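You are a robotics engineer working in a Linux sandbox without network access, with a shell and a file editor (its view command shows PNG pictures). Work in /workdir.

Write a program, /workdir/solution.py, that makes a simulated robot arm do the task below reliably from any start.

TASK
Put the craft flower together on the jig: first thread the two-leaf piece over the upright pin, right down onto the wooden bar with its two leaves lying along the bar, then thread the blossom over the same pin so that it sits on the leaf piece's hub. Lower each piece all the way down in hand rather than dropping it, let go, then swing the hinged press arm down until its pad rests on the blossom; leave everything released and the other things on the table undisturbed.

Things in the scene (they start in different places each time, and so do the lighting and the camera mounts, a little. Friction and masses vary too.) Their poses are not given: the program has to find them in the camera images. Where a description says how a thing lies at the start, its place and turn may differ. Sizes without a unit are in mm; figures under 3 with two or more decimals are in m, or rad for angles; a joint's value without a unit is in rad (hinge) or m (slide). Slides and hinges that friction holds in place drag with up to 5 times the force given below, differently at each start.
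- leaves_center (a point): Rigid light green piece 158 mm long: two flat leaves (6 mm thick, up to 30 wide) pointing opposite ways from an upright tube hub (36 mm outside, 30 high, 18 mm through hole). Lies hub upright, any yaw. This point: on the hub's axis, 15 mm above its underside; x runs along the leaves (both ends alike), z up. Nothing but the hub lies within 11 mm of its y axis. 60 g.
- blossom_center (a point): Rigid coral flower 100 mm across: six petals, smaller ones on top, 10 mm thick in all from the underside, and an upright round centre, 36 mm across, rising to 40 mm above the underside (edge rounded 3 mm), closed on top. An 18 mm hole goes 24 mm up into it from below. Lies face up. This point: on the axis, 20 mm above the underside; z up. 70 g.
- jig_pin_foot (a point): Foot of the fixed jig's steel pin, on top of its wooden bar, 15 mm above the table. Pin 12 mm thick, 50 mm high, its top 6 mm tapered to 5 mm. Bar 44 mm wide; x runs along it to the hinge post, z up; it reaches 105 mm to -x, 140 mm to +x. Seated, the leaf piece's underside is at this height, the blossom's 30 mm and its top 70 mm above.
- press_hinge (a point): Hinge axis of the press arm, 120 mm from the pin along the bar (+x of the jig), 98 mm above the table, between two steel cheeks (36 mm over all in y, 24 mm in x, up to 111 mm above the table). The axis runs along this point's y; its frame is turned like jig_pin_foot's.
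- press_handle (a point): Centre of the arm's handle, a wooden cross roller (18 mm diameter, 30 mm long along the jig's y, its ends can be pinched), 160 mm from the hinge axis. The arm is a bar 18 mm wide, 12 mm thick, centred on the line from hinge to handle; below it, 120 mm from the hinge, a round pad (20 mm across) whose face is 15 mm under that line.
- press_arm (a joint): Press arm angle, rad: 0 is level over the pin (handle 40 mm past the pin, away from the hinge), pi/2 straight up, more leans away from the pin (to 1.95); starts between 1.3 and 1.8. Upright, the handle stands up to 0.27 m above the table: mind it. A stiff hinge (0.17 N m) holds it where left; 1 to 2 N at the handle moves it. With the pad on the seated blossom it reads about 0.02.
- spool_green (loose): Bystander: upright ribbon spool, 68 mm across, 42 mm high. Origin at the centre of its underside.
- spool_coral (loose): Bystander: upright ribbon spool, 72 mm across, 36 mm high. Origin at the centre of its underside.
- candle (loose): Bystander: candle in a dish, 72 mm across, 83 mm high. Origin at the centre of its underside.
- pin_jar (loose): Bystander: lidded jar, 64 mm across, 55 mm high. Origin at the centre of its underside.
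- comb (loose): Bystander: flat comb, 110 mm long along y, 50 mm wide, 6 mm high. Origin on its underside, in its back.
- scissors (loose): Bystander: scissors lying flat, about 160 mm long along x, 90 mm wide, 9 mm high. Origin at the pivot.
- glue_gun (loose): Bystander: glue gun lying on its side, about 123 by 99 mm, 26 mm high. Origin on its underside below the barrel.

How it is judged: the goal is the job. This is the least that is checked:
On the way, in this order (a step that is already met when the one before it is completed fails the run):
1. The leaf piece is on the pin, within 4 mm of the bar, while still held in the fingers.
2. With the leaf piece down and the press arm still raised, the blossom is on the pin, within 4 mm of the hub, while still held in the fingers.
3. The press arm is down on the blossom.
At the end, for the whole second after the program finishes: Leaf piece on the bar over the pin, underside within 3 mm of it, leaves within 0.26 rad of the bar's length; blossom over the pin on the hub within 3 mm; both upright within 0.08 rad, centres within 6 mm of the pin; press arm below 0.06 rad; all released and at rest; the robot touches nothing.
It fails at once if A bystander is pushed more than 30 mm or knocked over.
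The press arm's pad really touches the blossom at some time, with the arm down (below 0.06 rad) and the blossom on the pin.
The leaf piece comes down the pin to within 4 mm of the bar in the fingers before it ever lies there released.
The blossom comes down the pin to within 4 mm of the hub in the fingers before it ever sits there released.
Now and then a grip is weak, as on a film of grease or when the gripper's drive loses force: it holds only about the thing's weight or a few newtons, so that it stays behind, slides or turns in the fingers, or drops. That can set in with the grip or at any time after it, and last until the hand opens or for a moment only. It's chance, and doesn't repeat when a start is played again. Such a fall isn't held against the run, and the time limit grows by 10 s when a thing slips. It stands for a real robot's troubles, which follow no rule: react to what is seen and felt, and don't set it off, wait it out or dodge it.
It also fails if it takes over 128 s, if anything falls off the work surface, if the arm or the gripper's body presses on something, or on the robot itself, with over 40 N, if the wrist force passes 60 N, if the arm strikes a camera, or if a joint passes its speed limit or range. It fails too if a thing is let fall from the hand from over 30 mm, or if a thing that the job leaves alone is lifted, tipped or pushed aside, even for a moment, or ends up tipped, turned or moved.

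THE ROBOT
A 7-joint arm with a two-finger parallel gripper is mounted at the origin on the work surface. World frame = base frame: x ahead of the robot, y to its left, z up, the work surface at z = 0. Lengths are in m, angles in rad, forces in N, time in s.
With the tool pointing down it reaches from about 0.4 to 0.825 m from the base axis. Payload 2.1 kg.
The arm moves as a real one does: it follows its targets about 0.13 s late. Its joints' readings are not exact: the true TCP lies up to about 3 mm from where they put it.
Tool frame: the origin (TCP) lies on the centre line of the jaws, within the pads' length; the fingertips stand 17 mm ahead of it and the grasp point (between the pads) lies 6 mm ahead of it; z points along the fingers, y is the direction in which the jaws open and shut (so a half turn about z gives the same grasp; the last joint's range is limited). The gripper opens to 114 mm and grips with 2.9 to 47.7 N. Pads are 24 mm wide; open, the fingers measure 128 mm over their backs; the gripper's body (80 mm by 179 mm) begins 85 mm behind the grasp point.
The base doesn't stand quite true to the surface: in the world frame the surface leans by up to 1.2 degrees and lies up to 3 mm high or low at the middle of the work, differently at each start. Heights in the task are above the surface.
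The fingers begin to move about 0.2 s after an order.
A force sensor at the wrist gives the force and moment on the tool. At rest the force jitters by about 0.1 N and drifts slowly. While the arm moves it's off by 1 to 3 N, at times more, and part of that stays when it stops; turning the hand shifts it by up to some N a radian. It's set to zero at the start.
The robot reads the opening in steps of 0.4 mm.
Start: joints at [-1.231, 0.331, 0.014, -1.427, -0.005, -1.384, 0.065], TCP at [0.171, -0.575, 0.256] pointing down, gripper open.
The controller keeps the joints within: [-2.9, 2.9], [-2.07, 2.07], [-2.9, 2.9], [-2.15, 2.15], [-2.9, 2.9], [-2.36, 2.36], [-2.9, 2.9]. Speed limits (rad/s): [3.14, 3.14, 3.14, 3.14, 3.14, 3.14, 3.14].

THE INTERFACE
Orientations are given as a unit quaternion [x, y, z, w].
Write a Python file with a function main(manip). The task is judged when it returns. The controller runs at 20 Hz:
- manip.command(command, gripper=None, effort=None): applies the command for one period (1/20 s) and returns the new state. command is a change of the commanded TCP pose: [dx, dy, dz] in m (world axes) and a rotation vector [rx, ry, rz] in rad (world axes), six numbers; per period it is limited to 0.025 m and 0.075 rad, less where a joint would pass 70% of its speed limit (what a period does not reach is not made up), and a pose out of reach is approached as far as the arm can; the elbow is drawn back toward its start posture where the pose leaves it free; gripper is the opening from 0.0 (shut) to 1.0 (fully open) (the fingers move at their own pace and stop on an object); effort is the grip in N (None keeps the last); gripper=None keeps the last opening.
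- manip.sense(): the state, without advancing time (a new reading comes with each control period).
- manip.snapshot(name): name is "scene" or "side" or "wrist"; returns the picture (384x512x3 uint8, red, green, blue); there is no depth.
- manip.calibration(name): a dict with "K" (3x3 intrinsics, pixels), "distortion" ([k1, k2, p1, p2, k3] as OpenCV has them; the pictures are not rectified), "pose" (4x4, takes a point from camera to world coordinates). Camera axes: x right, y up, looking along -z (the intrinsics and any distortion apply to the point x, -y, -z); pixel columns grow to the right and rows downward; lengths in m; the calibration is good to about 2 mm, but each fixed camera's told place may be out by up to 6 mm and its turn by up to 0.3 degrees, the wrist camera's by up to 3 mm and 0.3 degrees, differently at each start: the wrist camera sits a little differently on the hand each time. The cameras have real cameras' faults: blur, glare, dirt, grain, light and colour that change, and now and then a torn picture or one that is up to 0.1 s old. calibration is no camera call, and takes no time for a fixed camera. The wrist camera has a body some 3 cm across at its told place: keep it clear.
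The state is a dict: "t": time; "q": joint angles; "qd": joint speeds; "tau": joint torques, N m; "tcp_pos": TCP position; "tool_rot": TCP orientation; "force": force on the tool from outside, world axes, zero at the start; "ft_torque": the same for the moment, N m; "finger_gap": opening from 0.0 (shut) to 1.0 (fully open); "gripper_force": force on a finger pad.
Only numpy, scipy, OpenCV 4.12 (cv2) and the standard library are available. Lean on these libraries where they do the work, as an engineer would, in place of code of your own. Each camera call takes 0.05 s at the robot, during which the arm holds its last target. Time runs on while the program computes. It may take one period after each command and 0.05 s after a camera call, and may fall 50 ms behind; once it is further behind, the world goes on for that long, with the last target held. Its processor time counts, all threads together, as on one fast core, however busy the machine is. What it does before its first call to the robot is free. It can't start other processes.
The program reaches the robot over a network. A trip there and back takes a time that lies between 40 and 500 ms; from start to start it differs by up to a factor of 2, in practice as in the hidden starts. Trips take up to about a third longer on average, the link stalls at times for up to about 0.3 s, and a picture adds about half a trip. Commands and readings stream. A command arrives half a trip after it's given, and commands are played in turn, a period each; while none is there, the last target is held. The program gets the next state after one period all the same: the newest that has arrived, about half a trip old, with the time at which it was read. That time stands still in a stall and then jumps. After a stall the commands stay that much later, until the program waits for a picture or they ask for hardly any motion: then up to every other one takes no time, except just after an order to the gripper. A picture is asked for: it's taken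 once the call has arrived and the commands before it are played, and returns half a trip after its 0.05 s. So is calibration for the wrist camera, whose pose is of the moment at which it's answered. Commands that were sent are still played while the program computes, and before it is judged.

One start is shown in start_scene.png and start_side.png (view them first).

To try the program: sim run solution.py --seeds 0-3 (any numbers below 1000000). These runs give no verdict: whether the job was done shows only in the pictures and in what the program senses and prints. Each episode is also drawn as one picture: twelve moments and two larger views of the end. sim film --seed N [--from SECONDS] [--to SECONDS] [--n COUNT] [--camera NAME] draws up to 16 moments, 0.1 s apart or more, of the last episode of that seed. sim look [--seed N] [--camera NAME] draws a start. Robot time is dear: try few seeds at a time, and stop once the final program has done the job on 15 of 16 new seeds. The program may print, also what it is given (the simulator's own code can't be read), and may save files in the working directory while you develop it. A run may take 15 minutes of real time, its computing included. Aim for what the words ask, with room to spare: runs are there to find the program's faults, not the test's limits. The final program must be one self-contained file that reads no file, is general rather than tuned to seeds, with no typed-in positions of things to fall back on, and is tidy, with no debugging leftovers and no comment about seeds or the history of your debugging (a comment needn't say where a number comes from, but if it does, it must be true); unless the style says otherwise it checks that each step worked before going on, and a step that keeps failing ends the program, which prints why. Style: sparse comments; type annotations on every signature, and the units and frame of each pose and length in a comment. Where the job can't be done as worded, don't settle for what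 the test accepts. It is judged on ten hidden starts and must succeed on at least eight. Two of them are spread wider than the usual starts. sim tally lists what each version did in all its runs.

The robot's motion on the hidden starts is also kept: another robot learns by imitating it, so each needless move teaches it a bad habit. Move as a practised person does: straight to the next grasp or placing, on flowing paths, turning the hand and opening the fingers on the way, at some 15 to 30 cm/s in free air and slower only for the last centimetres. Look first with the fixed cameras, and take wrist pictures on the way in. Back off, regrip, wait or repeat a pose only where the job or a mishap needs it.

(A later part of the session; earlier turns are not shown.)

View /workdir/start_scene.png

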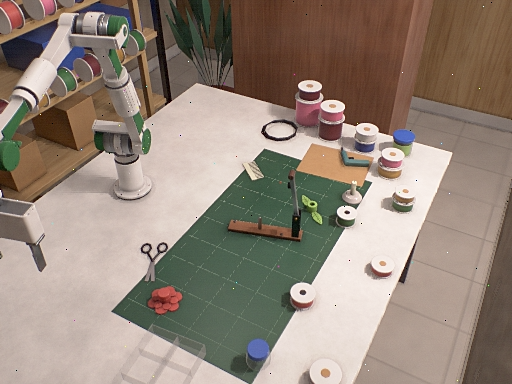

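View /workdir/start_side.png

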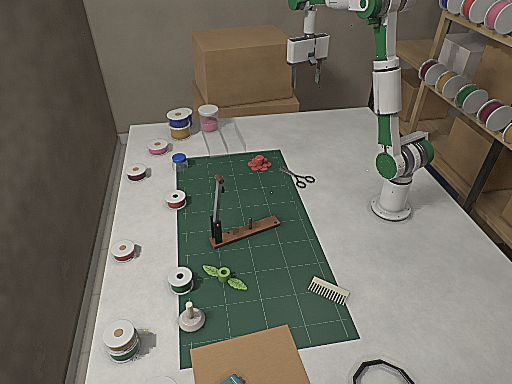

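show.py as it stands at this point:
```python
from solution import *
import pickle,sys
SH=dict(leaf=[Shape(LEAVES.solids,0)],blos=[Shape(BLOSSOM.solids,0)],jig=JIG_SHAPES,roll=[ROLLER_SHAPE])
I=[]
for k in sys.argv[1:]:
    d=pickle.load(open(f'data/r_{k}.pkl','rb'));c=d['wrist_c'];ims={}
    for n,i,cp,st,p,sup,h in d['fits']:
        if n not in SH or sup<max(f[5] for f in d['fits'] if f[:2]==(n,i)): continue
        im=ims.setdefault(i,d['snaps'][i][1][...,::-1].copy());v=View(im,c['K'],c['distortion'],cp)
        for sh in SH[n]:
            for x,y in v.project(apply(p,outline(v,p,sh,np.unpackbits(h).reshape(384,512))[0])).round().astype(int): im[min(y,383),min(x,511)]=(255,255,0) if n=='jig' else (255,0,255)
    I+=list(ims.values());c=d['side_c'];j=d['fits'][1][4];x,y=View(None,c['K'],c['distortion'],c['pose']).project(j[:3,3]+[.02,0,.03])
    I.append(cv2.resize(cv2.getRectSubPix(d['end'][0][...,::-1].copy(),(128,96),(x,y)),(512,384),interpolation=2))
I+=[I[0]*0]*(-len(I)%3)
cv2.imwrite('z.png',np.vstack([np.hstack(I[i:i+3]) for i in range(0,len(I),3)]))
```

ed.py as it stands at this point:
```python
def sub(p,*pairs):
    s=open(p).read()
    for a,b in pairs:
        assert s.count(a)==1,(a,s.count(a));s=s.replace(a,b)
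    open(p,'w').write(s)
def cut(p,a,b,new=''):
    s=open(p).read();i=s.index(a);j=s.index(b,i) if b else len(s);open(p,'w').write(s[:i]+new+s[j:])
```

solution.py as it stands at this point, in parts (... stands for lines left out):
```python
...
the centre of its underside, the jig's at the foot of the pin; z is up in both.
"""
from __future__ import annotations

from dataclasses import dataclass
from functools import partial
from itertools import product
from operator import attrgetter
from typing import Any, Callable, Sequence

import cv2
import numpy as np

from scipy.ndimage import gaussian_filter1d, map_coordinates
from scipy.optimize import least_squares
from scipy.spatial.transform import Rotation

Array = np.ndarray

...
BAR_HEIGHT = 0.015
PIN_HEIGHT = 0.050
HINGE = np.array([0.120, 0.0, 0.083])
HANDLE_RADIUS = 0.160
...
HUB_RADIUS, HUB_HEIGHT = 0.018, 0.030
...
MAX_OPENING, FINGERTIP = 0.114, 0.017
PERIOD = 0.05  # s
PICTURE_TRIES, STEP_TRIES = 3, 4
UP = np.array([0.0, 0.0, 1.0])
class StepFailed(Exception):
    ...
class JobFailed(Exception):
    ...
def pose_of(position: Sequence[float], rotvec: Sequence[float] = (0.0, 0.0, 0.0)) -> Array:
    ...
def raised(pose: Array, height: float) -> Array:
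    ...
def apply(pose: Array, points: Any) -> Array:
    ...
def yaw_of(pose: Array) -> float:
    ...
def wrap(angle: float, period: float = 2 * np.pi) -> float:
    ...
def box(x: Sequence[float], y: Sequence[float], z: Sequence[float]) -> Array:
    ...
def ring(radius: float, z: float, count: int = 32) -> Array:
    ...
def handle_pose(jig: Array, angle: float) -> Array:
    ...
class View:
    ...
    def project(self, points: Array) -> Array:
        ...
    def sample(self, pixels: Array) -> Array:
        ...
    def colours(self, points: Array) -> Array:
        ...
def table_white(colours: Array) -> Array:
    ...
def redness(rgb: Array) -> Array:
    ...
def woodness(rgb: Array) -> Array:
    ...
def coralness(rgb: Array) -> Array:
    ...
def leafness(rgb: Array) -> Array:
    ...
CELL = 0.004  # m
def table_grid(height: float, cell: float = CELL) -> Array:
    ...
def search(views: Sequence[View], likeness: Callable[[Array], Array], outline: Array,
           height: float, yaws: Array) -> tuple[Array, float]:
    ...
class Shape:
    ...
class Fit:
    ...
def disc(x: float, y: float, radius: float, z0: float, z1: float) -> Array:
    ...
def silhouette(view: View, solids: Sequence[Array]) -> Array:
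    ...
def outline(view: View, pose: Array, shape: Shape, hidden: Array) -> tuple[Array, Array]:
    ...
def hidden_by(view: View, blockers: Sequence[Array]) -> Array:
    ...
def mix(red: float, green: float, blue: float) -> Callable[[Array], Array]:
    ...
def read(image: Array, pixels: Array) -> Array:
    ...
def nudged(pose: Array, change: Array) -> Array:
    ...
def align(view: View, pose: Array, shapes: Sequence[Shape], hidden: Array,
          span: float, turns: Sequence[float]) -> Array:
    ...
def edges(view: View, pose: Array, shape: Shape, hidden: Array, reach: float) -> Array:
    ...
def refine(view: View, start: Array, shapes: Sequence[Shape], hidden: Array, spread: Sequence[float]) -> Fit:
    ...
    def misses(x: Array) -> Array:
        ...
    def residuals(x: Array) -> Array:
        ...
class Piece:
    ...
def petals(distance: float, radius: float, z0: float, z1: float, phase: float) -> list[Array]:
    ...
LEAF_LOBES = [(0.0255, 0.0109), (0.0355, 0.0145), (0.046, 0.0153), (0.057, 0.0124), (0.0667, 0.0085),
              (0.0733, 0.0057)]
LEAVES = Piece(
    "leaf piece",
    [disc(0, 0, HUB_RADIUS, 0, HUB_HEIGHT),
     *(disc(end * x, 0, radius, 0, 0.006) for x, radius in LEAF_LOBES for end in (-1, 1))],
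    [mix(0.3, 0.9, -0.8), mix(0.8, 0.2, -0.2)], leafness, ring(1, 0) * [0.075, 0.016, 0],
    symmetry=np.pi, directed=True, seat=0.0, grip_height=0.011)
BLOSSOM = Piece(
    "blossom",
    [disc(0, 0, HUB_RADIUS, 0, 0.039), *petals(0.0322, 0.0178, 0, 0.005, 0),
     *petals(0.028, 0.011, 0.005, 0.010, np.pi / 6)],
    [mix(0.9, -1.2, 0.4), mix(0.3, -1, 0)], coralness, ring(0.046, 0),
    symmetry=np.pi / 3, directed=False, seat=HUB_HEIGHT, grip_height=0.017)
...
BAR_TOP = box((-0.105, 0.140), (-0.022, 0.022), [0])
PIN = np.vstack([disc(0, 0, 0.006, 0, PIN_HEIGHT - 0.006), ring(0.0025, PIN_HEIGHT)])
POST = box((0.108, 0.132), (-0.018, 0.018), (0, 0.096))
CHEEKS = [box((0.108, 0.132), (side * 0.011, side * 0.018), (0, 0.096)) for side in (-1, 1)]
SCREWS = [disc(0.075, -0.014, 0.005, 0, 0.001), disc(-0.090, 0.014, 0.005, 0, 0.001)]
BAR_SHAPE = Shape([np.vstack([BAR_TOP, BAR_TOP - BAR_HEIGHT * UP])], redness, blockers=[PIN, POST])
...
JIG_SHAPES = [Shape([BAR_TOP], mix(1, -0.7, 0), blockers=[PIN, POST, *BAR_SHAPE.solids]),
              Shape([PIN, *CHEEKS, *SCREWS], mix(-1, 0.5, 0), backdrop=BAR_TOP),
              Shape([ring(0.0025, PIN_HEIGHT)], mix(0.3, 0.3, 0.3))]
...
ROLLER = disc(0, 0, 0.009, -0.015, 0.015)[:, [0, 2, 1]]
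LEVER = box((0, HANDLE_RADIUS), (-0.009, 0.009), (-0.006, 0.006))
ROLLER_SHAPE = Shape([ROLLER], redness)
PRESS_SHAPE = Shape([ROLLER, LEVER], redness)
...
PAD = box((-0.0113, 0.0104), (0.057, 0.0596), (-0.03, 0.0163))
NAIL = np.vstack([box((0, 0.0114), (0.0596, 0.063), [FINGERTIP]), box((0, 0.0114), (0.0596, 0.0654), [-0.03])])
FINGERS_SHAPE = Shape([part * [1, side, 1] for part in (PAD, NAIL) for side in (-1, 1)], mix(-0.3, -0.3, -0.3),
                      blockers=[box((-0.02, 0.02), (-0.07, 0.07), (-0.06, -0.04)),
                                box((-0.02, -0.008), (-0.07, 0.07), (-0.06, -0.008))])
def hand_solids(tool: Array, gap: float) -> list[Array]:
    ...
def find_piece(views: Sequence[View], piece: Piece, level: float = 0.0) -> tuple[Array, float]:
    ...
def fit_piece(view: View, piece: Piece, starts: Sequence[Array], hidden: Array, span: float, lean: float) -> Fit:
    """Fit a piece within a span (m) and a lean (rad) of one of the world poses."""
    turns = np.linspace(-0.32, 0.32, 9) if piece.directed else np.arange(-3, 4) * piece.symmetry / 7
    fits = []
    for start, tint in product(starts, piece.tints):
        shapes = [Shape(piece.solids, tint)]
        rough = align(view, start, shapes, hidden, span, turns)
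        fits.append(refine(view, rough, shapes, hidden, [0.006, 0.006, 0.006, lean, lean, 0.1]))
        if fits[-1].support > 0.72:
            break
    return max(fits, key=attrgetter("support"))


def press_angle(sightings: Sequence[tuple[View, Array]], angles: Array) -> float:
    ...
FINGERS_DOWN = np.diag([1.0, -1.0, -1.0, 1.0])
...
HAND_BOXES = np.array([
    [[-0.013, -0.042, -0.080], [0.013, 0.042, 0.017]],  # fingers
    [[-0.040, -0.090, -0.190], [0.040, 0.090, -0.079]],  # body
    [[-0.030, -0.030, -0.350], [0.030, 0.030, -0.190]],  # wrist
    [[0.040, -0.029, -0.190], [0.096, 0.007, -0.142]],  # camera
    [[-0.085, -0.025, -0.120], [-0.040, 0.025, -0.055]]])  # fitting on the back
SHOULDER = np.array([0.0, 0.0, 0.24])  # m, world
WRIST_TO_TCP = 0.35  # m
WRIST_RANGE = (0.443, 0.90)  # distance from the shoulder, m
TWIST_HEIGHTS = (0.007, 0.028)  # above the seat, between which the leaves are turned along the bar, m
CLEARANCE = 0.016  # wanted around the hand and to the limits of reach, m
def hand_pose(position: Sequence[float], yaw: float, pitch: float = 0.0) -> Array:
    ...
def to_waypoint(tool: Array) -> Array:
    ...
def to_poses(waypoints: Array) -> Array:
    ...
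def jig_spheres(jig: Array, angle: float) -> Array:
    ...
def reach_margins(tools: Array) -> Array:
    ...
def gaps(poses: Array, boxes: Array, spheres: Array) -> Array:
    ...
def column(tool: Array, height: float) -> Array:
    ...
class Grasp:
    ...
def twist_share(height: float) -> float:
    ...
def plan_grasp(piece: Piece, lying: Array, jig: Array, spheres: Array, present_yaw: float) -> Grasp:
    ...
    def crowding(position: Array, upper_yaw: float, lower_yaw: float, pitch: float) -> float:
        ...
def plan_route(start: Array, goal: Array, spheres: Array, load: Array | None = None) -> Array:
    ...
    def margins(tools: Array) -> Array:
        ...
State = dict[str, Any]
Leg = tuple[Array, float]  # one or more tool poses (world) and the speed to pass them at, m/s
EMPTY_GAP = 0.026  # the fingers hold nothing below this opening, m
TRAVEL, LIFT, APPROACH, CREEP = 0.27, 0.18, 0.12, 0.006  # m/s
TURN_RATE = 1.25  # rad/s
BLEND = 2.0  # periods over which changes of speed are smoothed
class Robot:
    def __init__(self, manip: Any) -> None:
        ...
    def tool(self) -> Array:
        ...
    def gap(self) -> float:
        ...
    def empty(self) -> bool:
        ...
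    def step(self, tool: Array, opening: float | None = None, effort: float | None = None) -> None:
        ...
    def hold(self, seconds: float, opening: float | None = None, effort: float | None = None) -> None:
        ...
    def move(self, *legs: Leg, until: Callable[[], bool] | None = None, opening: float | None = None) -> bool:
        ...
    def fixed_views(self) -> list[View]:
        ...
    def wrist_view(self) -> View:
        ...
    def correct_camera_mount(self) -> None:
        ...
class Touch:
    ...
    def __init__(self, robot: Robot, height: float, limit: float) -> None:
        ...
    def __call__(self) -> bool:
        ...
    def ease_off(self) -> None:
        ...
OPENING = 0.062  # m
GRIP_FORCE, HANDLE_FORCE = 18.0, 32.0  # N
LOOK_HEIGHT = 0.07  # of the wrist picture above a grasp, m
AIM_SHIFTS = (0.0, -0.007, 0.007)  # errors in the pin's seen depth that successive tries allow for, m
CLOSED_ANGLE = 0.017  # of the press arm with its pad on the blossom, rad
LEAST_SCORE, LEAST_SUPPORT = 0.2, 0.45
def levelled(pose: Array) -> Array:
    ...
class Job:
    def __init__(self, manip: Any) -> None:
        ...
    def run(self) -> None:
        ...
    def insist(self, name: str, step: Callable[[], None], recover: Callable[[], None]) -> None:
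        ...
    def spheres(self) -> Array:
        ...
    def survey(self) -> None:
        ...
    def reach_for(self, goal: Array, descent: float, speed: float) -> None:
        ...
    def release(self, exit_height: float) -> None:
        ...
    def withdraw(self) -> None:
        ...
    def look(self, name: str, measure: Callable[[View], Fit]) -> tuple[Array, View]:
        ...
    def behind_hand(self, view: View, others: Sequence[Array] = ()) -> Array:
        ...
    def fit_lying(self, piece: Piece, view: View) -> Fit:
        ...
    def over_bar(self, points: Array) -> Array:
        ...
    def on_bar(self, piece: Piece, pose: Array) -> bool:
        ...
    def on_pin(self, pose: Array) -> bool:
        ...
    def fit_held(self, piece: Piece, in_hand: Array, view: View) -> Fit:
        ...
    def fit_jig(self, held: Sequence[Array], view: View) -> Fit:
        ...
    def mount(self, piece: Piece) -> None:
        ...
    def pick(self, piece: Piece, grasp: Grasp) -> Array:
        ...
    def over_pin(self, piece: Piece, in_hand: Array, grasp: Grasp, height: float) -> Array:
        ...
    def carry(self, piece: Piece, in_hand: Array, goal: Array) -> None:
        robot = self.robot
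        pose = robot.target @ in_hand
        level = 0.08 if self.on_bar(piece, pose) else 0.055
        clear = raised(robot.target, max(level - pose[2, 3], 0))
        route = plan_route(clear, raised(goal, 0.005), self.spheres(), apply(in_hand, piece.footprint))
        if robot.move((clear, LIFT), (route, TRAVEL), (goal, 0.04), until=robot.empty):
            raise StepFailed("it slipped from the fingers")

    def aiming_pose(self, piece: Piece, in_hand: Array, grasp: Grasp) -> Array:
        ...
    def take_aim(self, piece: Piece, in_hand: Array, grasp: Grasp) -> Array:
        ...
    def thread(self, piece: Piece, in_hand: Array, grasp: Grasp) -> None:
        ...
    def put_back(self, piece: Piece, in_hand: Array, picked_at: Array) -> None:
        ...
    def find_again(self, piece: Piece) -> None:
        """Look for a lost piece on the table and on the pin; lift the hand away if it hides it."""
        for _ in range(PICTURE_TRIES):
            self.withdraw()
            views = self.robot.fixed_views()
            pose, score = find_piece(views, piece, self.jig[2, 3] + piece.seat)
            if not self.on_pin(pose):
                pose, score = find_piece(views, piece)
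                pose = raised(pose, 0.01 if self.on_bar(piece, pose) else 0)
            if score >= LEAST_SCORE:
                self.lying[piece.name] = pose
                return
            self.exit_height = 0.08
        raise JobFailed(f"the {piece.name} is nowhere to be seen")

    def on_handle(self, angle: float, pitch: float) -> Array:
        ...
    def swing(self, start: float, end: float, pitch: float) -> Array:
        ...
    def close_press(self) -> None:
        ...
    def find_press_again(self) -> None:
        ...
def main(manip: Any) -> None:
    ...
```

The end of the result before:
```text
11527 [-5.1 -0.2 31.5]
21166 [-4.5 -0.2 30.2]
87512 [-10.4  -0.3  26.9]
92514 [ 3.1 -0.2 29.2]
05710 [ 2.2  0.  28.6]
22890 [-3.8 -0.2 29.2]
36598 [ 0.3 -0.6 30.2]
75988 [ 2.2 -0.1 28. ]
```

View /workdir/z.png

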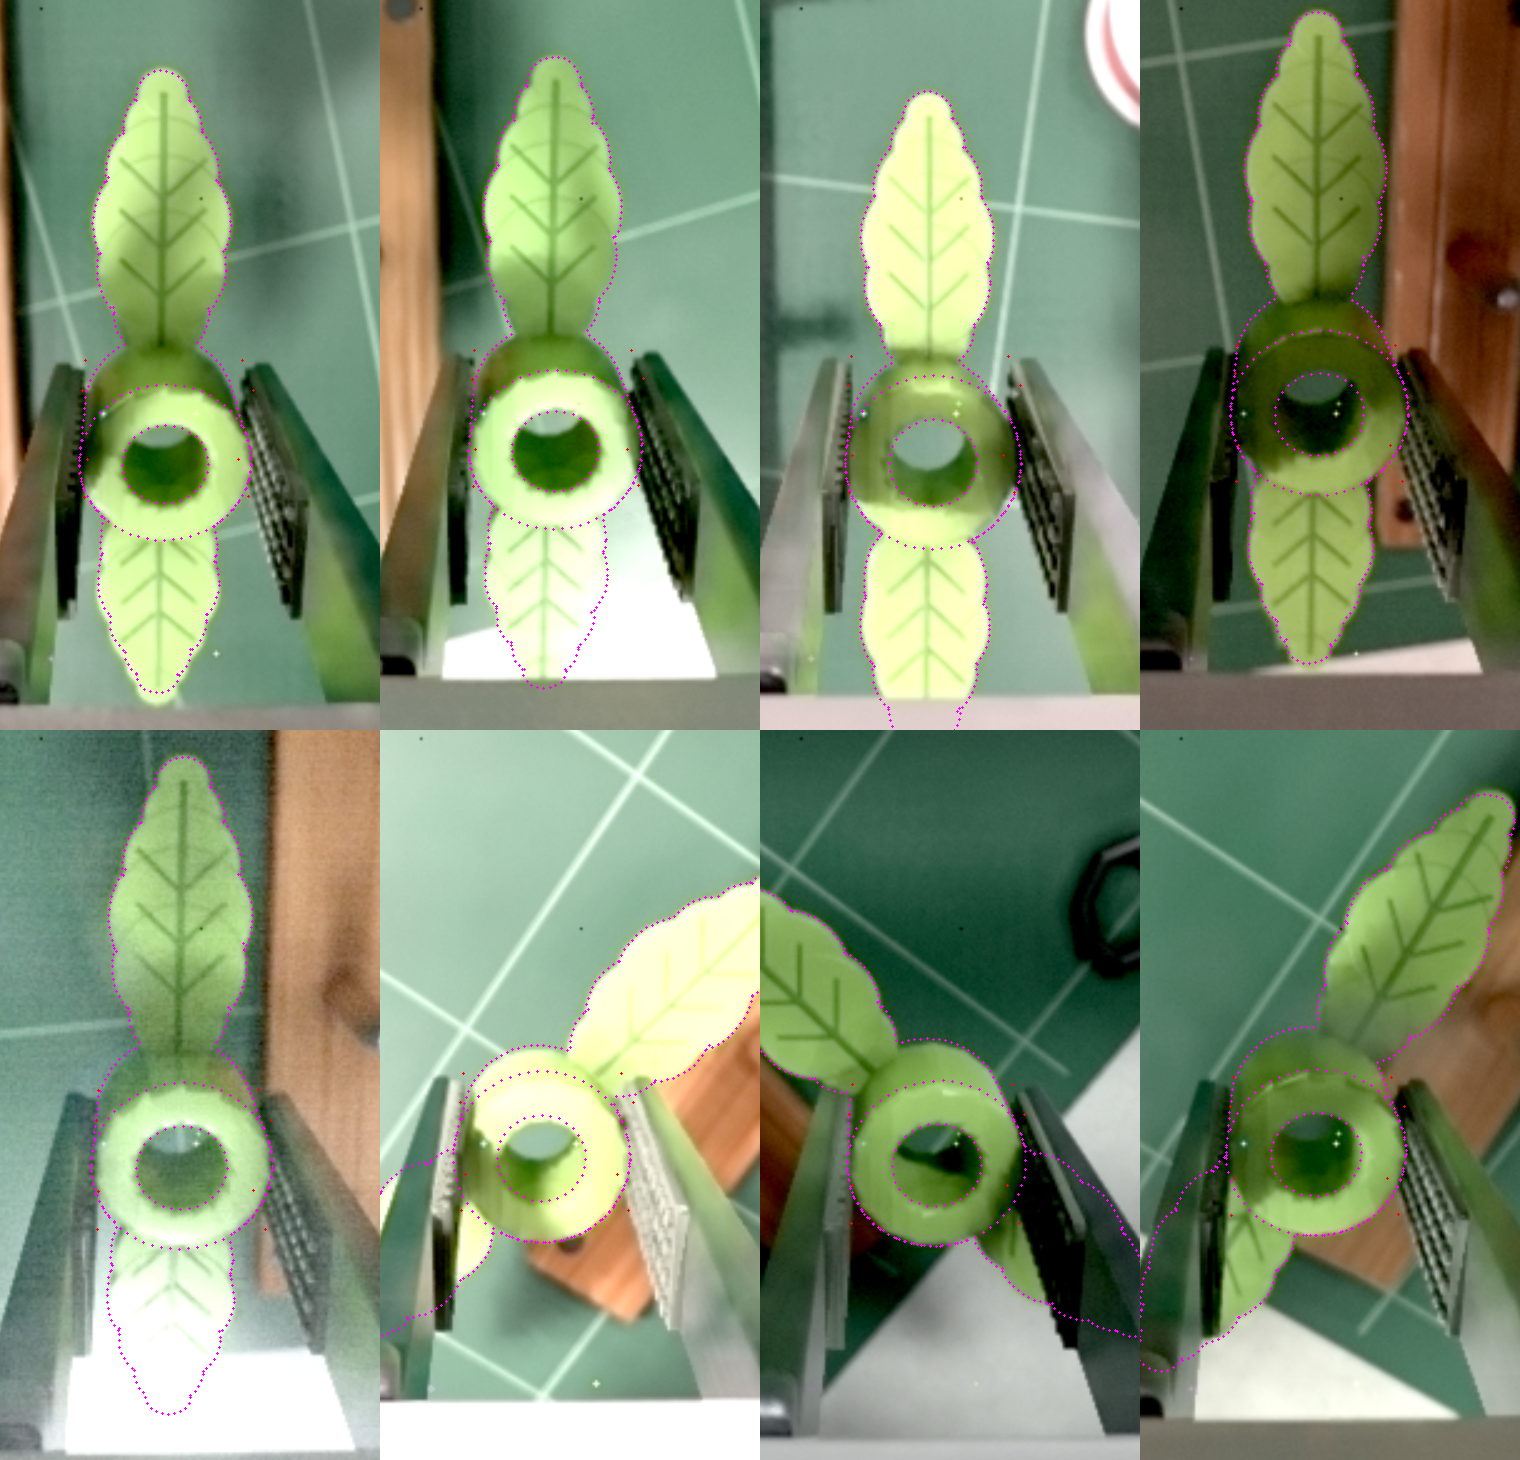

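```bash
cd /workdir; cp dev.py slip.py; cat >> slip.py <<'E'
_ta=Job.take_aim
def _aim(s,p,*a):
    r=_ta(s,p,*a);m=s.robot.manip
    if p is BLOSSOM and not INJECT: INJECT[m.n]=m.k+4
    return r
Job.take_aim=_aim
E
sim run slip.py --seeds 24 | tee out.txt; for s in 51 56 29; do sim run dev.py --seeds $s; done | tee -a out.txt;  python3 show.py $(awk '/^ *log /{print $2}' out.txt); python3 -c "
import cv2;i=cv2.imread('z.png');cv2.imwrite('z.png',cv2.resize(i,None,fx=.6,fy=.6,interpolation=3))"
```

View /workdir/z.png

```text
seed 24: ran (35.97 s, 0.26 s of it while the program computed)
  peaks (forces smoothed over 0.04 s; joint_speed as a share of its limit): {'wrist_N': 38.19, 'joint_speed': 0.39}
  printed:
    angle 1.34
    2.4 fing [ 175.9 -574.6  249.7] yaw -1.28 lean 0.008 sup 0.96
    grasp pick 0.79 place 0.60 pitch 0.10 lying [ 456. -200.    0.] jig [488.2 -86.8  15. ]
    5.6 leaf [ 454.5 -195.9   -2.3] yaw 0.03 lean 0.007 sup 0.95
    9.5 leaf [441.2 -18.1  85.1] yaw -0.19 lean 0.030 sup 0.80
    9.6 jig [486.5 -78.1  12.4] yaw 0.01 lean 0.003 sup 0.65
    12.7 landed dz 0.2 [-0.3  0.2  5.4] drag -0.5
    grasp pick 0.61 place 0.60 pitch 0.05 lying [464. 228.   0.] jig [486.5 -78.   12.5]
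    16.0 blos [464.4 237.9   5.1] yaw 0.53 lean 0.005 sup 0.95
    20.3 blos [485.8 -76.2  84.8] yaw 0.53 lean 0.020 sup 0.86
    INJECT
    21.7 blocked dz 20.3 [-2.7  0.7 10.7] drag 1.2
    The blossom did not seat (blocked); lifting it to aim again.
    23.4 blos [485.6 -79.1  70. ] yaw 0.53 lean 0.014 sup 0.80
    25.5 landed dz 2.8 [-1.2 -0.6  5.6] drag 0.5
    32.0 landed dz -9.3 [-7.2  0.7 11.9] drag 6.0
    The flower is assembled and the press is closed.
    log 22890
seed 24 drawn, picture: /workdir/pics/film_19_24.png
1 run
seed 51: ran (32.51 s, 0.48 s of it while the program computed)
  peaks (forces smoothed over 0.04 s; joint_speed as a share of its limit): {'wrist_N': 22.83, 'joint_speed': 0.28}
  printed:
    angle 1.64
    2.1 fing [ 176.4 -575.7  250.1] yaw -1.28 lean 0.006 sup 1.00
    grasp pick 0.87 place 0.00 pitch 0.05 lying [476. 188.   0.] jig [511.9 -57.7  15. ]
    6.6 leaf [479.9 189.   -4.6] yaw 0.85 lean 0.007 sup 0.93
    10.5 leaf [516.3  14.7  85.4] yaw -0.21 lean 0.006 sup 0.75
    10.6 jig [520.3 -54.   14.5] yaw -0.19 lean 0.002 sup 0.77
    14.2 landed dz -4.0 [-1.3  0.3  5.9] drag 0.2
    grasp pick -0.19 place 0.00 pitch 0.05 lying [ 552. -180.    0.] jig [519.6 -54.6  11.7]
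    16.8 blos [ 5.589e+02 -1.784e+02 -1.000e-01] yaw -0.09 lean 0.005 sup 0.97
    20.3 blos [517.9 -54.9  83.6] yaw -0.09 lean 0.017 sup 0.93
    22.5 landed dz 0.9 [-1.   0.3  6. ] drag 0.6
    28.9 landed dz -8.5 [-7.1  1.5 10.4] drag 5.4
    The flower is assembled and the press is closed.
    log 97274
seed 51 drawn, picture: /workdir/pics/film_20_51.png
1 run
seed 56: ran (33.62 s, 0.92 s of it while the program computed)
  peaks (forces smoothed over 0.04 s; joint_speed as a share of its limit): {'wrist_N': 30.42, 'joint_speed': 0.33}
  printed:
    angle 1.38
    1.6 fing [ 170.5 -575.6  249.5] yaw -1.28 lean 0.008 sup 1.00
    grasp pick -0.26 place 0.50 pitch 0.05 lying [ 552. -300.    0.] jig [445.9  22.5  15. ]
    4.7 leaf [ 556.6 -300.1    1.5] yaw -1.09 lean 0.015 sup 0.91
    9.4 leaf [394.9  82.6  83.8] yaw -0.13 lean 0.014 sup 0.61
    9.5 leaf [394.7  82.6  83.6] yaw -0.13 lean 0.009 sup 0.52
    9.6 leaf [394.3  82.   81.4] yaw -0.13 lean 0.022 sup 0.63
    9.6 leaf [396.1  79.3  75.6] yaw -0.12 lean 0.010 sup 0.42
    9.6 leaf [394.1  83.6  90.8] yaw -0.15 lean 0.177 sup 0.52
    9.7 leaf [388.8  77.5  83.7] yaw -0.28 lean 0.195 sup 0.23
    9.8 leaf [395.5  82.7  78.5] yaw -0.12 lean 0.186 sup 0.57
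    9.8 leaf [395.4  82.1  78. ] yaw -0.11 lean 0.188 sup 0.46
    9.9 jig [444.5  15.   13.5] yaw 0.16 lean 0.005 sup 0.79
    14.0 landed dz -5.2 [-1.4 -1.4  7.4] drag -0.3
    grasp pick 0.66 place 0.50 pitch 0.00 lying [512. 328.   0.] jig [444.6  13.3   9.9]
    17.6 blos [507.6 320.3  -4.4] yaw -0.05 lean 0.003 sup 0.97
    21.9 blos [444.7  14.1  81.8] yaw -0.04 lean 0.018 sup 0.92
    23.6 landed dz 4.0 [-2.3  0.6  7.7] drag 0.5
    30.1 landed dz -5.7 [-6.4  7.8 12.8] drag 5.8
    The flower is assembled and the press is closed.
    log 46284
seed 56 drawn, picture: /workdir/pics/film_21_56.png
1 run
seed 29: ran (31.22 s, 0.34 s of it while the program computed)
  peaks (forces smoothed over 0.04 s; joint_speed as a share of its limit): {'wrist_N': 26.39, 'joint_speed': 0.26}
  printed:
    angle 1.70
    1.8 fing [ 172.1 -573.3  253.8] yaw -1.28 lean 0.007 sup 0.97
    grasp pick -1.05 place 0.00 pitch 0.00 lying [ 408. -212.    0.] jig [467.7  -6.6  15. ]
    4.7 leaf [ 408.9 -210.5    1.1] yaw -1.03 lean 0.002 sup 0.89
    8.3 leaf [452.4 -75.   85.7] yaw -0.17 lean 0.005 sup 0.88
    8.3 jig [464.8  -4.4  13.8] yaw -0.15 lean 0.004 sup 0.75
    11.3 landed dz 1.7 [-0.5  0.2  9.6] drag -0.5
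    grasp pick -0.15 place 0.00 pitch 0.00 lying [492. 308.   0.] jig [465.1  -4.8  15. ]
    14.5 blos [488.2 299.7  -6.1] yaw 0.42 lean 0.005 sup 0.97
    18.6 blos [468.6  -2.7  85.1] yaw 0.20 lean 0.011 sup 0.93
    20.8 landed dz 0.1 [-0.6  0.4  5.7] drag -0.2
    27.7 landed dz -9.5 [-7.5  3.3 12.5] drag 6.9
    The flower is assembled and the press is closed.
    log 05155
seed 29 drawn, picture: /workdir/pics/film_22_29.png
1 run
```

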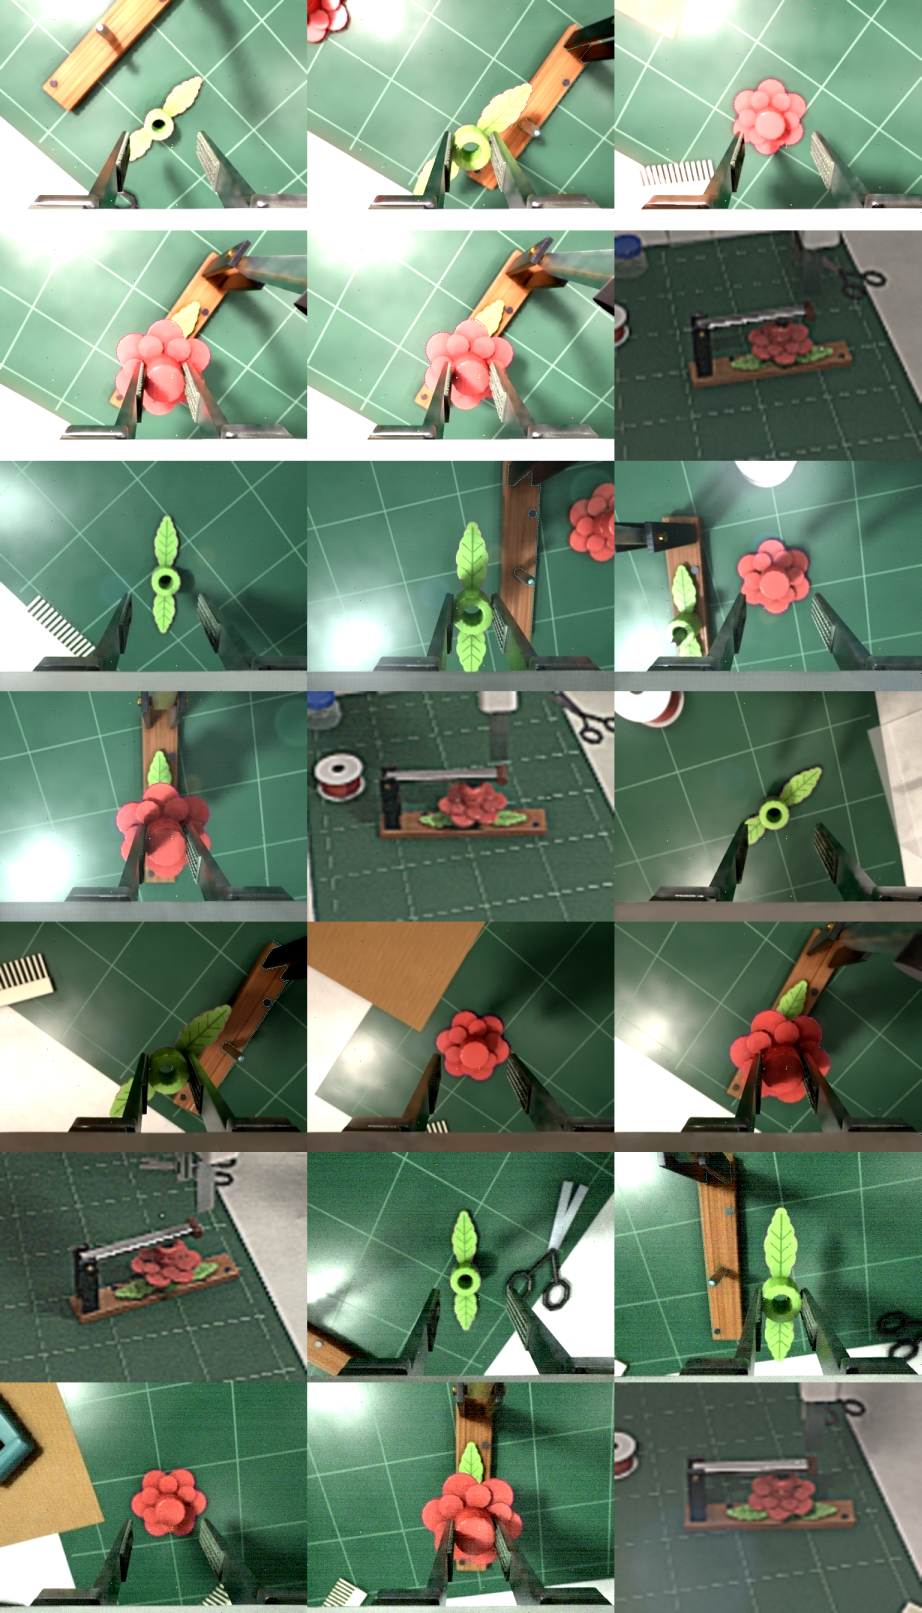

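```bash
cd /workdir; python3 - <<'E'
from ed import *
sub('src/d_models.py',('''        if fits[-1].support > 0.72:
            break
    return max(fits, key=attrgetter("support"))''','''        if fits[-1].support > 0.7:
            break
    return fits[np.argmax([fit.support - 0.02 * rank for rank, fit in enumerate(fits)])]'''),('of one of the world poses.','of one of the world poses, likeliest first.'))
sub('src/a_head.py',('from operator import attrgetter\n',''),('import numpy as np\n\n','import numpy as np\n'))
sub('src/f_job.py',('level = 0.08 if','level = 0.088 if'),('''            pose, score = find_piece(views, piece, self''','''            for view, seen in zip(views, self.jig_as_seen):
                view.pose = pose_of(self.jig[:3, 3] - seen[:3, 3]) @ view.pose
            pose, score = find_piece(views, piece, self'''))
E
cat src/*.py > solution.py; cat solution.py harness.py > dev.py
cp dev.py slip.py; cat >> slip.py <<'E'
_ta=Job.take_aim;_ca=Job.carry;_done=set()
def _drop(r):r.hold(.3);r.hold(.5,.046);r.hold(.9,1e-5);print('DROP')
def _aim(s,p,ih,g):
    r=_ta(s,p,ih,g)
    if p.name not in _done:
        _done.add(p.name);s.robot.move((s.over_pin(p,r,g,.066),.1));_drop(s.robot)
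    return r
Job.take_aim=_aim
E
sim run slip.py --seeds 43 | tee out.txt; python3 show.py $(awk '/^ *log /{print $2}' out.txt); sed -n '/the job$/,$p' solution.py; awk 'length>120' solution.py
```

View /workdir/z.png

```text
seed 43: ran (47.91 s, 0.9 s of it while the program computed)
  peaks (forces smoothed over 0.04 s; joint_speed as a share of its limit): {'wrist_N': 29.51, 'joint_speed': 0.42}
  printed:
    angle 1.44
    2.5 fing [ 172.5 -575.   253.5] yaw -1.28 lean 0.004 sup 1.00
    grasp pick -1.40 place 0.00 pitch 0.20 lying [ 456. -328.    0.] jig [ 528. -150.   15.]
    5.5 leaf [ 4.612e+02 -3.215e+02  3.000e-01] yaw -1.31 lean 0.002 sup 0.92
    9.8 leaf [ 538.5 -220.6   89.4] yaw 0.23 lean 0.008 sup 0.79
    9.9 jig [ 532.5 -153.2   18.1] yaw 0.24 lean 0.006 sup 0.80
    DROP
    12.7 slipped dz 65.9 [-0.1 -0.1 -0.1] drag -0.0
    Trouble mounting the leaf piece: it slipped from the fingers at the pin. Trying again.
    grasp pick 0.35 place 0.00 pitch 0.20 lying [ 528. -152.   18.] jig [ 532.5 -153.2   18.1]
    16.4 leaf [ 529.3 -153.4   16.8] yaw 0.28 lean 0.025 sup 0.92
    19.7 landed dz -1.3 [-0.8  0.1  5.7] drag 0.0
    grasp pick 0.24 place 0.00 pitch 0.20 lying [604. 236.   0.] jig [ 532.4 -153.    17.2]
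    23.5 blos [606.2 231.4   0. ] yaw -0.52 lean 0.003 sup 0.99
    28.0 blos [ 532.6 -151.9   89.8] yaw -0.51 lean 0.009 sup 0.98
    DROP
    30.3 slipped dz 35.2 [0.2 0.2 0.1] drag 0.0
    Trouble mounting the blossom: it slipped from the fingers at the pin. Trying again.
    grasp pick 0.24 place 0.00 pitch 0.20 lying [ 536. -148.   47.] jig [ 532.4 -153.    17.2]
    34.0 blos [ 534.8 -151.9   46.9] yaw -0.38 lean 0.031 sup 0.99
    37.0 landed dz -0.8 [-1.4 -0.   6. ] drag 0.0
    43.9 landed dz -11.2 [-7.8  2.8 13.8] drag 7.4
    The flower is assembled and the press is closed.
    log 92659
seed 43 drawn, picture: /workdir/pics/film_23_43.png
1 run
# ---------------------------------------------------------------- the job

OPENING = 0.062  # m
GRIP_FORCE, HANDLE_FORCE = 18.0, 32.0  # N
LOOK_HEIGHT = 0.07  # of the wrist picture above a grasp, m
AIM_SHIFTS = (0.0, -0.007, 0.007)  # errors in the pin's seen depth that successive tries allow for, m
CLOSED_ANGLE = 0.017  # of the press arm with its pad on the blossom, rad
LEAST_SCORE, LEAST_SUPPORT = 0.2, 0.45


def levelled(pose: Array) -> Array:
    """The pose set upright, unless it clearly leans."""
    return pose_of(pose[:3, 3], yaw_of(pose) * UP) if pose[2, 2] > np.cos(0.06) else pose


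class Job:
    def __init__(self, manip: Any) -> None:
        self.robot = Robot(manip)
        self.jig = np.eye(4)  # world pose
        self.jig_as_seen: list[Array] = []  # its world pose according to each fixed camera
        self.sight_line = UP  # world direction in which the jig's position is least sure, z = 1
        self.angle = np.pi / 2  # of the press arm, rad
        self.lying: dict[str, Array] = {}  # world poses of the pieces
        self.exit_height = 0.0  # rise that frees the fingers from what they let go, m

    def run(self) -> None:
        self.survey()
        self.robot.correct_camera_mount()
        for piece in (LEAVES, BLOSSOM):
            self.insist(f"mounting the {piece.name}", partial(self.mount, piece), partial(self.find_again, piece))
        self.insist("closing the press", self.close_press, self.find_press_again)
        self.withdraw()

    def insist(self, name: str, step: Callable[[], None], recover: Callable[[], None]) -> None:
        for tries_left in reversed(range(STEP_TRIES)):
            try:
                return step()
            except StepFailed as trouble:
                if not tries_left:
                    raise JobFailed(f"{name} keeps failing: {trouble}") from trouble
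                print(f"Trouble {name}: {trouble}. Trying again.")
                recover()

    def spheres(self) -> Array:
        return jig_spheres(self.jig, self.angle)

    def survey(self) -> None:
        for _ in range(PICTURE_TRIES):
            views = self.robot.fixed_views()
            found = {piece.name: find_piece(views, piece) for piece in (LEAVES, BLOSSOM)}
            found["jig"] = search(views, woodness, BAR_TOP, 0.01, np.radians(np.arange(-84, 85, 6)))
            missing = [name for name, (_, score) in found.items() if score < LEAST_SCORE]
            if not missing:
                break
        else:
            raise JobFailed(f"the fixed cameras do not show the {' or the '.join(missing)}")
        rough = raised(found.pop("jig")[0], BAR_HEIGHT)
        self.lying = {name: pose for name, (pose, _) in found.items()}
        fits = [refine(view, rough, [BAR_SHAPE], hidden_by(view, []), [0.01, 0.01, 1e-4, 1e-4, 1e-4, 0.05])
                for view in views]
        self.jig_as_seen = [fit.pose for fit in fits]
        mean = np.average(self.jig_as_seen, axis=0, weights=[fit.support + 0.01 for fit in fits])
        self.jig = pose_of(mean[:3, 3], yaw_of(mean) * UP)
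        self.angle = press_angle(list(zip(views, self.jig_as_seen)), np.arange(1.16, 1.96, 0.02))

    def reach_for(self, goal: Array, descent: float, speed: float) -> None:
        """Take the empty hand to a tool pose (world), ending in a straight descent (m) at a speed (m/s)."""
        clear = raised(self.robot.target, self.exit_height)
        self.exit_height = 0.0
        route = plan_route(clear, raised(goal, descent), self.spheres())
        self.robot.move((clear, LIFT), (route, TRAVEL), (goal, speed), opening=OPENING)

    def release(self, exit_height: float) -> None:
        self.robot.hold(0.35, OPENING)
        self.exit_height = exit_height

    def withdraw(self) -> None:
        self.robot.move((raised(self.robot.target, self.exit_height), LIFT))
        self.exit_height = 0.0

    def look(self, name: str, measure: Callable[[View], Fit]) -> tuple[Array, View]:
        """World pose of a thing from a wrist picture that shows it well, and that picture."""
        for _ in range(PICTURE_TRIES):
            view = self.robot.wrist_view()
            fit = measure(view)
            if fit.support >= LEAST_SUPPORT:
                return fit.pose, view
        raise StepFailed(f"the wrist camera does not show the {name}")

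    def behind_hand(self, view: View, others: Sequence[Array] = ()) -> Array:
        return hidden_by(view, [*hand_solids(self.robot.target, self.robot.gap()), *others])

    def fit_lying(self, piece: Piece, view: View) -> Fit:
        rough = self.lying[piece.name]
        starts, lean = [rough], 0.012
        if self.on_bar(piece, rough):  # a fallen piece may lean on the bar
            starts += [rough @ pose_of([0, 0, 0], tilt) for tilt in ring(0.2, 0, 4)]
            lean = 0.1
        return fit_piece(view, piece, starts, self.behind_hand(view), 0.036, lean)

    def over_bar(self, points: Array) -> Array:
        """Which of the points (m, world) lie over the bar."""
        local = apply(np.linalg.inv(self.jig), points)
        return ((local > BAR_TOP.min(0)) & (local < BAR_TOP.max(0)))[:, :2].all(1)

    def on_bar(self, piece: Piece, pose: Array) -> bool:
        return bool(self.over_bar(apply(pose, piece.footprint)).any())

    def on_pin(self, pose: Array) -> bool:
        x, y, z = apply(np.linalg.inv(self.jig), pose[:3, 3])
        return bool(np.hypot(x, y) < 0.012 and z < PIN_HEIGHT - 0.006)

    def fit_held(self, piece: Piece, in_hand: Array, view: View) -> Fit:
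        """Fit a piece that was at in_hand (tool frame), but may have slid or swung since."""
        if self.robot.empty():
            raise StepFailed("it slipped from the fingers")
        tool = self.robot.target
        starts = [nudged(tool @ in_hand, np.append(-slide * UP, swing * tool[:3, 1]))
                  for slide, swing in ((0, 0), (0.012, 0), (0.004, -0.2), (0.004, 0.2))]
        return fit_piece(view, piece, starts, self.behind_hand(view), 0.009, 0.03)

    def fit_jig(self, held: Sequence[Array], view: View) -> Fit:
        lever = apply(handle_pose(self.jig, self.angle), LEVER * [1, 1.5, 2])
        hidden = self.behind_hand(view, [*held, lever])
        level = pose_of([*self.jig[:2, 3], BAR_HEIGHT], yaw_of(self.jig) * UP)
        start = align(view, level, JIG_SHAPES[:2], hidden, 0.024, [-0.04, -0.02, 0, 0.02, 0.04])
        return refine(view, start, JIG_SHAPES, hidden, [0.005, 0.005, 0.0022, 0.007, 0.007, 0.03])

    def mount(self, piece: Piece) -> None:
        robot = self.robot
        grasp = plan_grasp(piece, self.lying[piece.name], self.jig, self.spheres(), to_waypoint(robot.target)[5])
        in_hand = self.pick(piece, grasp)
        picked_at = robot.target
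        try:
            self.thread(piece, in_hand, grasp)
        except StepFailed:
            if not robot.empty():
                self.put_back(piece, in_hand, picked_at)
            raise
        finally:
            if robot.empty():
                self.release(max(0.11 - robot.target[2, 3], 0))

    def pick(self, piece: Piece, grasp: Grasp) -> Array:
        """Grip a piece by its hub and return its pose in the tool frame."""
        rough = self.lying[piece.name]
        grip = (piece.grip_height + FINGERTIP) * UP
        above = hand_pose(rough[:3, 3] + grip + LOOK_HEIGHT * UP, grasp.pick_yaw, grasp.pitch)
        self.reach_for(above, descent=0.008, speed=0.06)
        pose = levelled(self.look(piece.name, partial(self.fit_lying, piece))[0])
        tool = pose @ hand_pose(grip, grasp.pick_yaw - yaw_of(rough if piece.directed else pose), grasp.pitch)
        tips = apply(tool, box((-0.014, 0.014), np.linspace(-0.041, 0.041, 5), [FINGERTIP]))
        tips = tips[self.over_bar(tips)]
        tool = raised(tool, np.max(self.jig[2, 3] + 0.003 - tips[:, 2], initial=0))
        self.robot.move((pose_of(0.035 * pose[:3, 2]) @ tool, 0.16), (tool, APPROACH))
        self.robot.hold(0.45, 0.0, GRIP_FORCE)
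        return np.linalg.inv(tool) @ pose

    def over_pin(self, piece: Piece, in_hand: Array, grasp: Grasp, height: float) -> Array:
        """Tool pose (world) that holds a piece upright on the pin's axis, a height (m) above the bar."""
        yaw = yaw_of(self.jig) + grasp.entry_yaw - yaw_of(np.linalg.inv(in_hand))
        if piece.directed:
            yaw += twist_share(height - piece.seat) * wrap(yaw_of(self.jig) - yaw, piece.symmetry)
        return pose_of(apply(self.jig, height * UP), yaw * UP) @ np.linalg.inv(in_hand)

    def carry(self, piece: Piece, in_hand: Array, goal: Array) -> None:
        robot = self.robot
        pose = robot.target @ in_hand
        level = 0.088 if self.on_bar(piece, pose) else 0.055
        clear = raised(robot.target, max(level - pose[2, 3], 0))
        route = plan_route(clear, raised(goal, 0.005), self.spheres(), apply(in_hand, piece.footprint))
        if robot.move((clear, LIFT), (route, TRAVEL), (goal, 0.04), until=robot.empty):
            raise StepFailed("it slipped from the fingers")

    def aiming_pose(self, piece: Piece, in_hand: Array, grasp: Grasp) -> Array:
        """Tool pose (world) for the last picture before threading."""
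        goal = self.over_pin(piece, in_hand, grasp, PIN_HEIGHT + 0.022)
        if piece is LEAVES:  # stop a little short, where the camera sees the pin beside the piece
            offset = apply(np.linalg.inv(self.jig), self.lying[piece.name][:3, 3])[1]
            aside = np.copysign(0.07, grasp.entry_yaw if abs(grasp.entry_yaw) > 0.15 else offset)
            goal = pose_of(self.jig[:3, :3] @ [-0.008 - 0.8 * aside * np.tan(grasp.entry_yaw), aside, 0]) @ goal
        return next((tool for tool in column(goal, 0.06) if reach_margins(tool[None])[0] > 0.006), raised(goal, 0.07))

    def take_aim(self, piece: Piece, in_hand: Array, grasp: Grasp) -> Array:
        """Bring a piece up to the pin and return its pose in the tool frame as seen there."""
        self.carry(piece, in_hand, self.aiming_pose(piece, in_hand, grasp))
        pose, view = self.look(f"{piece.name} in the fingers", partial(self.fit_held, piece, in_hand))
        in_hand = np.linalg.inv(self.robot.target) @ levelled(pose)
        if piece is LEAVES:
            measure = partial(self.fit_jig, [apply(pose, solid) for solid in piece.solids])
            fit = measure(view)
            self.jig = fit.pose if fit.support >= LEAST_SUPPORT else self.look("jig", measure)[0]
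            sight_line = view.pose[:3, 3] - self.jig[:3, 3]
            self.sight_line = sight_line / sight_line[2]
        return in_hand

    def thread(self, piece: Piece, in_hand: Array, grasp: Grasp) -> None:
        """Lower a held piece over the pin until it is felt to land, and let go."""
        robot = self.robot
        threaded = self.on_pin(robot.target @ in_hand)
        for doubt in AIM_SHIFTS:
            stages = [(piece.seat + 0.007, 0.08), (piece.seat + 0.001, 0.014), (piece.seat - 0.018, CREEP)]
            if not threaded:
                in_hand = self.take_aim(piece, in_hand, grasp)
                stages[:0] = [(PIN_HEIGHT + 0.016, 0.15), (PIN_HEIGHT + 0.003, 0.045), (PIN_HEIGHT - 0.008, 0.02),
                              (max(TWIST_HEIGHTS[1], piece.seat + 0.007), 0.08)]
            shift = doubt * self.sight_line * [1, 1, 0]
            self.jig = pose_of(shift) @ self.jig
            at_height = partial(self.over_pin, piece, in_hand, grasp)
            touch = Touch(robot, at_height(piece.seat)[2, 3], limit=10.0)
            robot.move(*((at_height(height), speed) for height, speed in stages), until=touch)
            error = robot.state["tcp_pos"][2] - touch.height
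            touch.ease_off()
            if touch.outcome == "landed":
                if piece is LEAVES and error > -0.008:  # any deeper, and the piece has slid in the fingers
                    self.jig = pose_of(0.7 * error * self.sight_line) @ self.jig
                self.release(PIN_HEIGHT + 0.012 - piece.grip_height - piece.seat / 3)
                return
            self.jig = pose_of(-shift) @ self.jig
            if touch.outcome == "slipped":
                raise StepFailed("it slipped from the fingers at the pin")
            print(f"The {piece.name} did not seat ({touch.outcome}); lifting it to aim again.")
            threaded = False
        raise StepFailed("it does not go down the pin")

    def put_back(self, piece: Piece, in_hand: Array, picked_at: Array) -> None:
        self.carry(piece, in_hand, raised(picked_at, LOOK_HEIGHT))
        touch = Touch(self.robot, picked_at[2, 3], limit=8.0)
        self.robot.move((raised(picked_at, 0.02), APPROACH), (picked_at, 0.015), until=touch)
        self.release(LOOK_HEIGHT)

    def find_again(self, piece: Piece) -> None:
        """Look for a lost piece on the table and on the pin; lift the hand away if it hides it."""
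        for _ in range(PICTURE_TRIES):
            self.withdraw()
            views = self.robot.fixed_views()
            for view, seen in zip(views, self.jig_as_seen):
                view.pose = pose_of(self.jig[:3, 3] - seen[:3, 3]) @ view.pose
            pose, score = find_piece(views, piece, self.jig[2, 3] + piece.seat)
            if not self.on_pin(pose):
                pose, score = find_piece(views, piece)
                pose = raised(pose, 0.01 if self.on_bar(piece, pose) else 0)
            if score >= LEAST_SCORE:
                self.lying[piece.name] = pose
                return
            self.exit_height = 0.08
        raise JobFailed(f"the {piece.name} is nowhere to be seen")

    def on_handle(self, angle: float, pitch: float) -> Array:
        """Tool pose (world) that pinches the ends of the handle at an angle of the press arm."""
        # The roller creeps back and up between the pads as it turns, so the hand sits a little that way.
        jig = levelled(self.jig) @ pose_of([0.002, 0, 0.003])
        return hand_pose(handle_pose(jig, angle)[:3, 3], yaw_of(jig), pitch)

    def swing(self, start: float, end: float, pitch: float) -> Array:
        return np.array([self.on_handle(angle, pitch) for angle in np.linspace(start, end, 20)])

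    def close_press(self) -> None:
        robot = self.robot
        pitches = sorted(np.linspace(-0.4, 0.4, 17), key=abs)
        margins = [min(reach_margins(self.swing(self.angle, 0, pitch)).min(), 0.025) for pitch in pitches]
        pitch = pitches[np.argmax(margins)]
        grip = self.on_handle(self.angle, pitch)
        self.reach_for(grip, descent=0.045, speed=APPROACH)
        robot.hold(0.1)
        robot.hold(0.5, 0.0, HANDLE_FORCE)

        closed = self.on_handle(CLOSED_ANGLE, pitch)
        touch = Touch(robot, closed[2, 3], limit=28.0)
        robot.move((self.swing(self.angle, min(0.07, self.angle), pitch), 0.16), (raised(closed, -0.003), 0.022),
                   (raised(closed, -0.022), 1.3 * CREEP), until=touch)
        touch.ease_off()
        self.release(0.08)
        if touch.outcome != "landed":
            raise StepFailed(f"the pad was not felt to land ({touch.outcome})")

    def find_press_again(self) -> None:
        self.withdraw()
        views = self.robot.fixed_views()
        self.angle = press_angle(list(zip(views, self.jig_as_seen)), np.arange(CLOSED_ANGLE, 1.96, 0.02))


def main(manip: Any) -> None:
    cv2.setNumThreads(1)
    try:
        Job(manip).run()
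    except JobFailed as reason:
        print(f"Stopped: {reason}.")
    else:
        print("The flower is assembled and the press is closed.")
```

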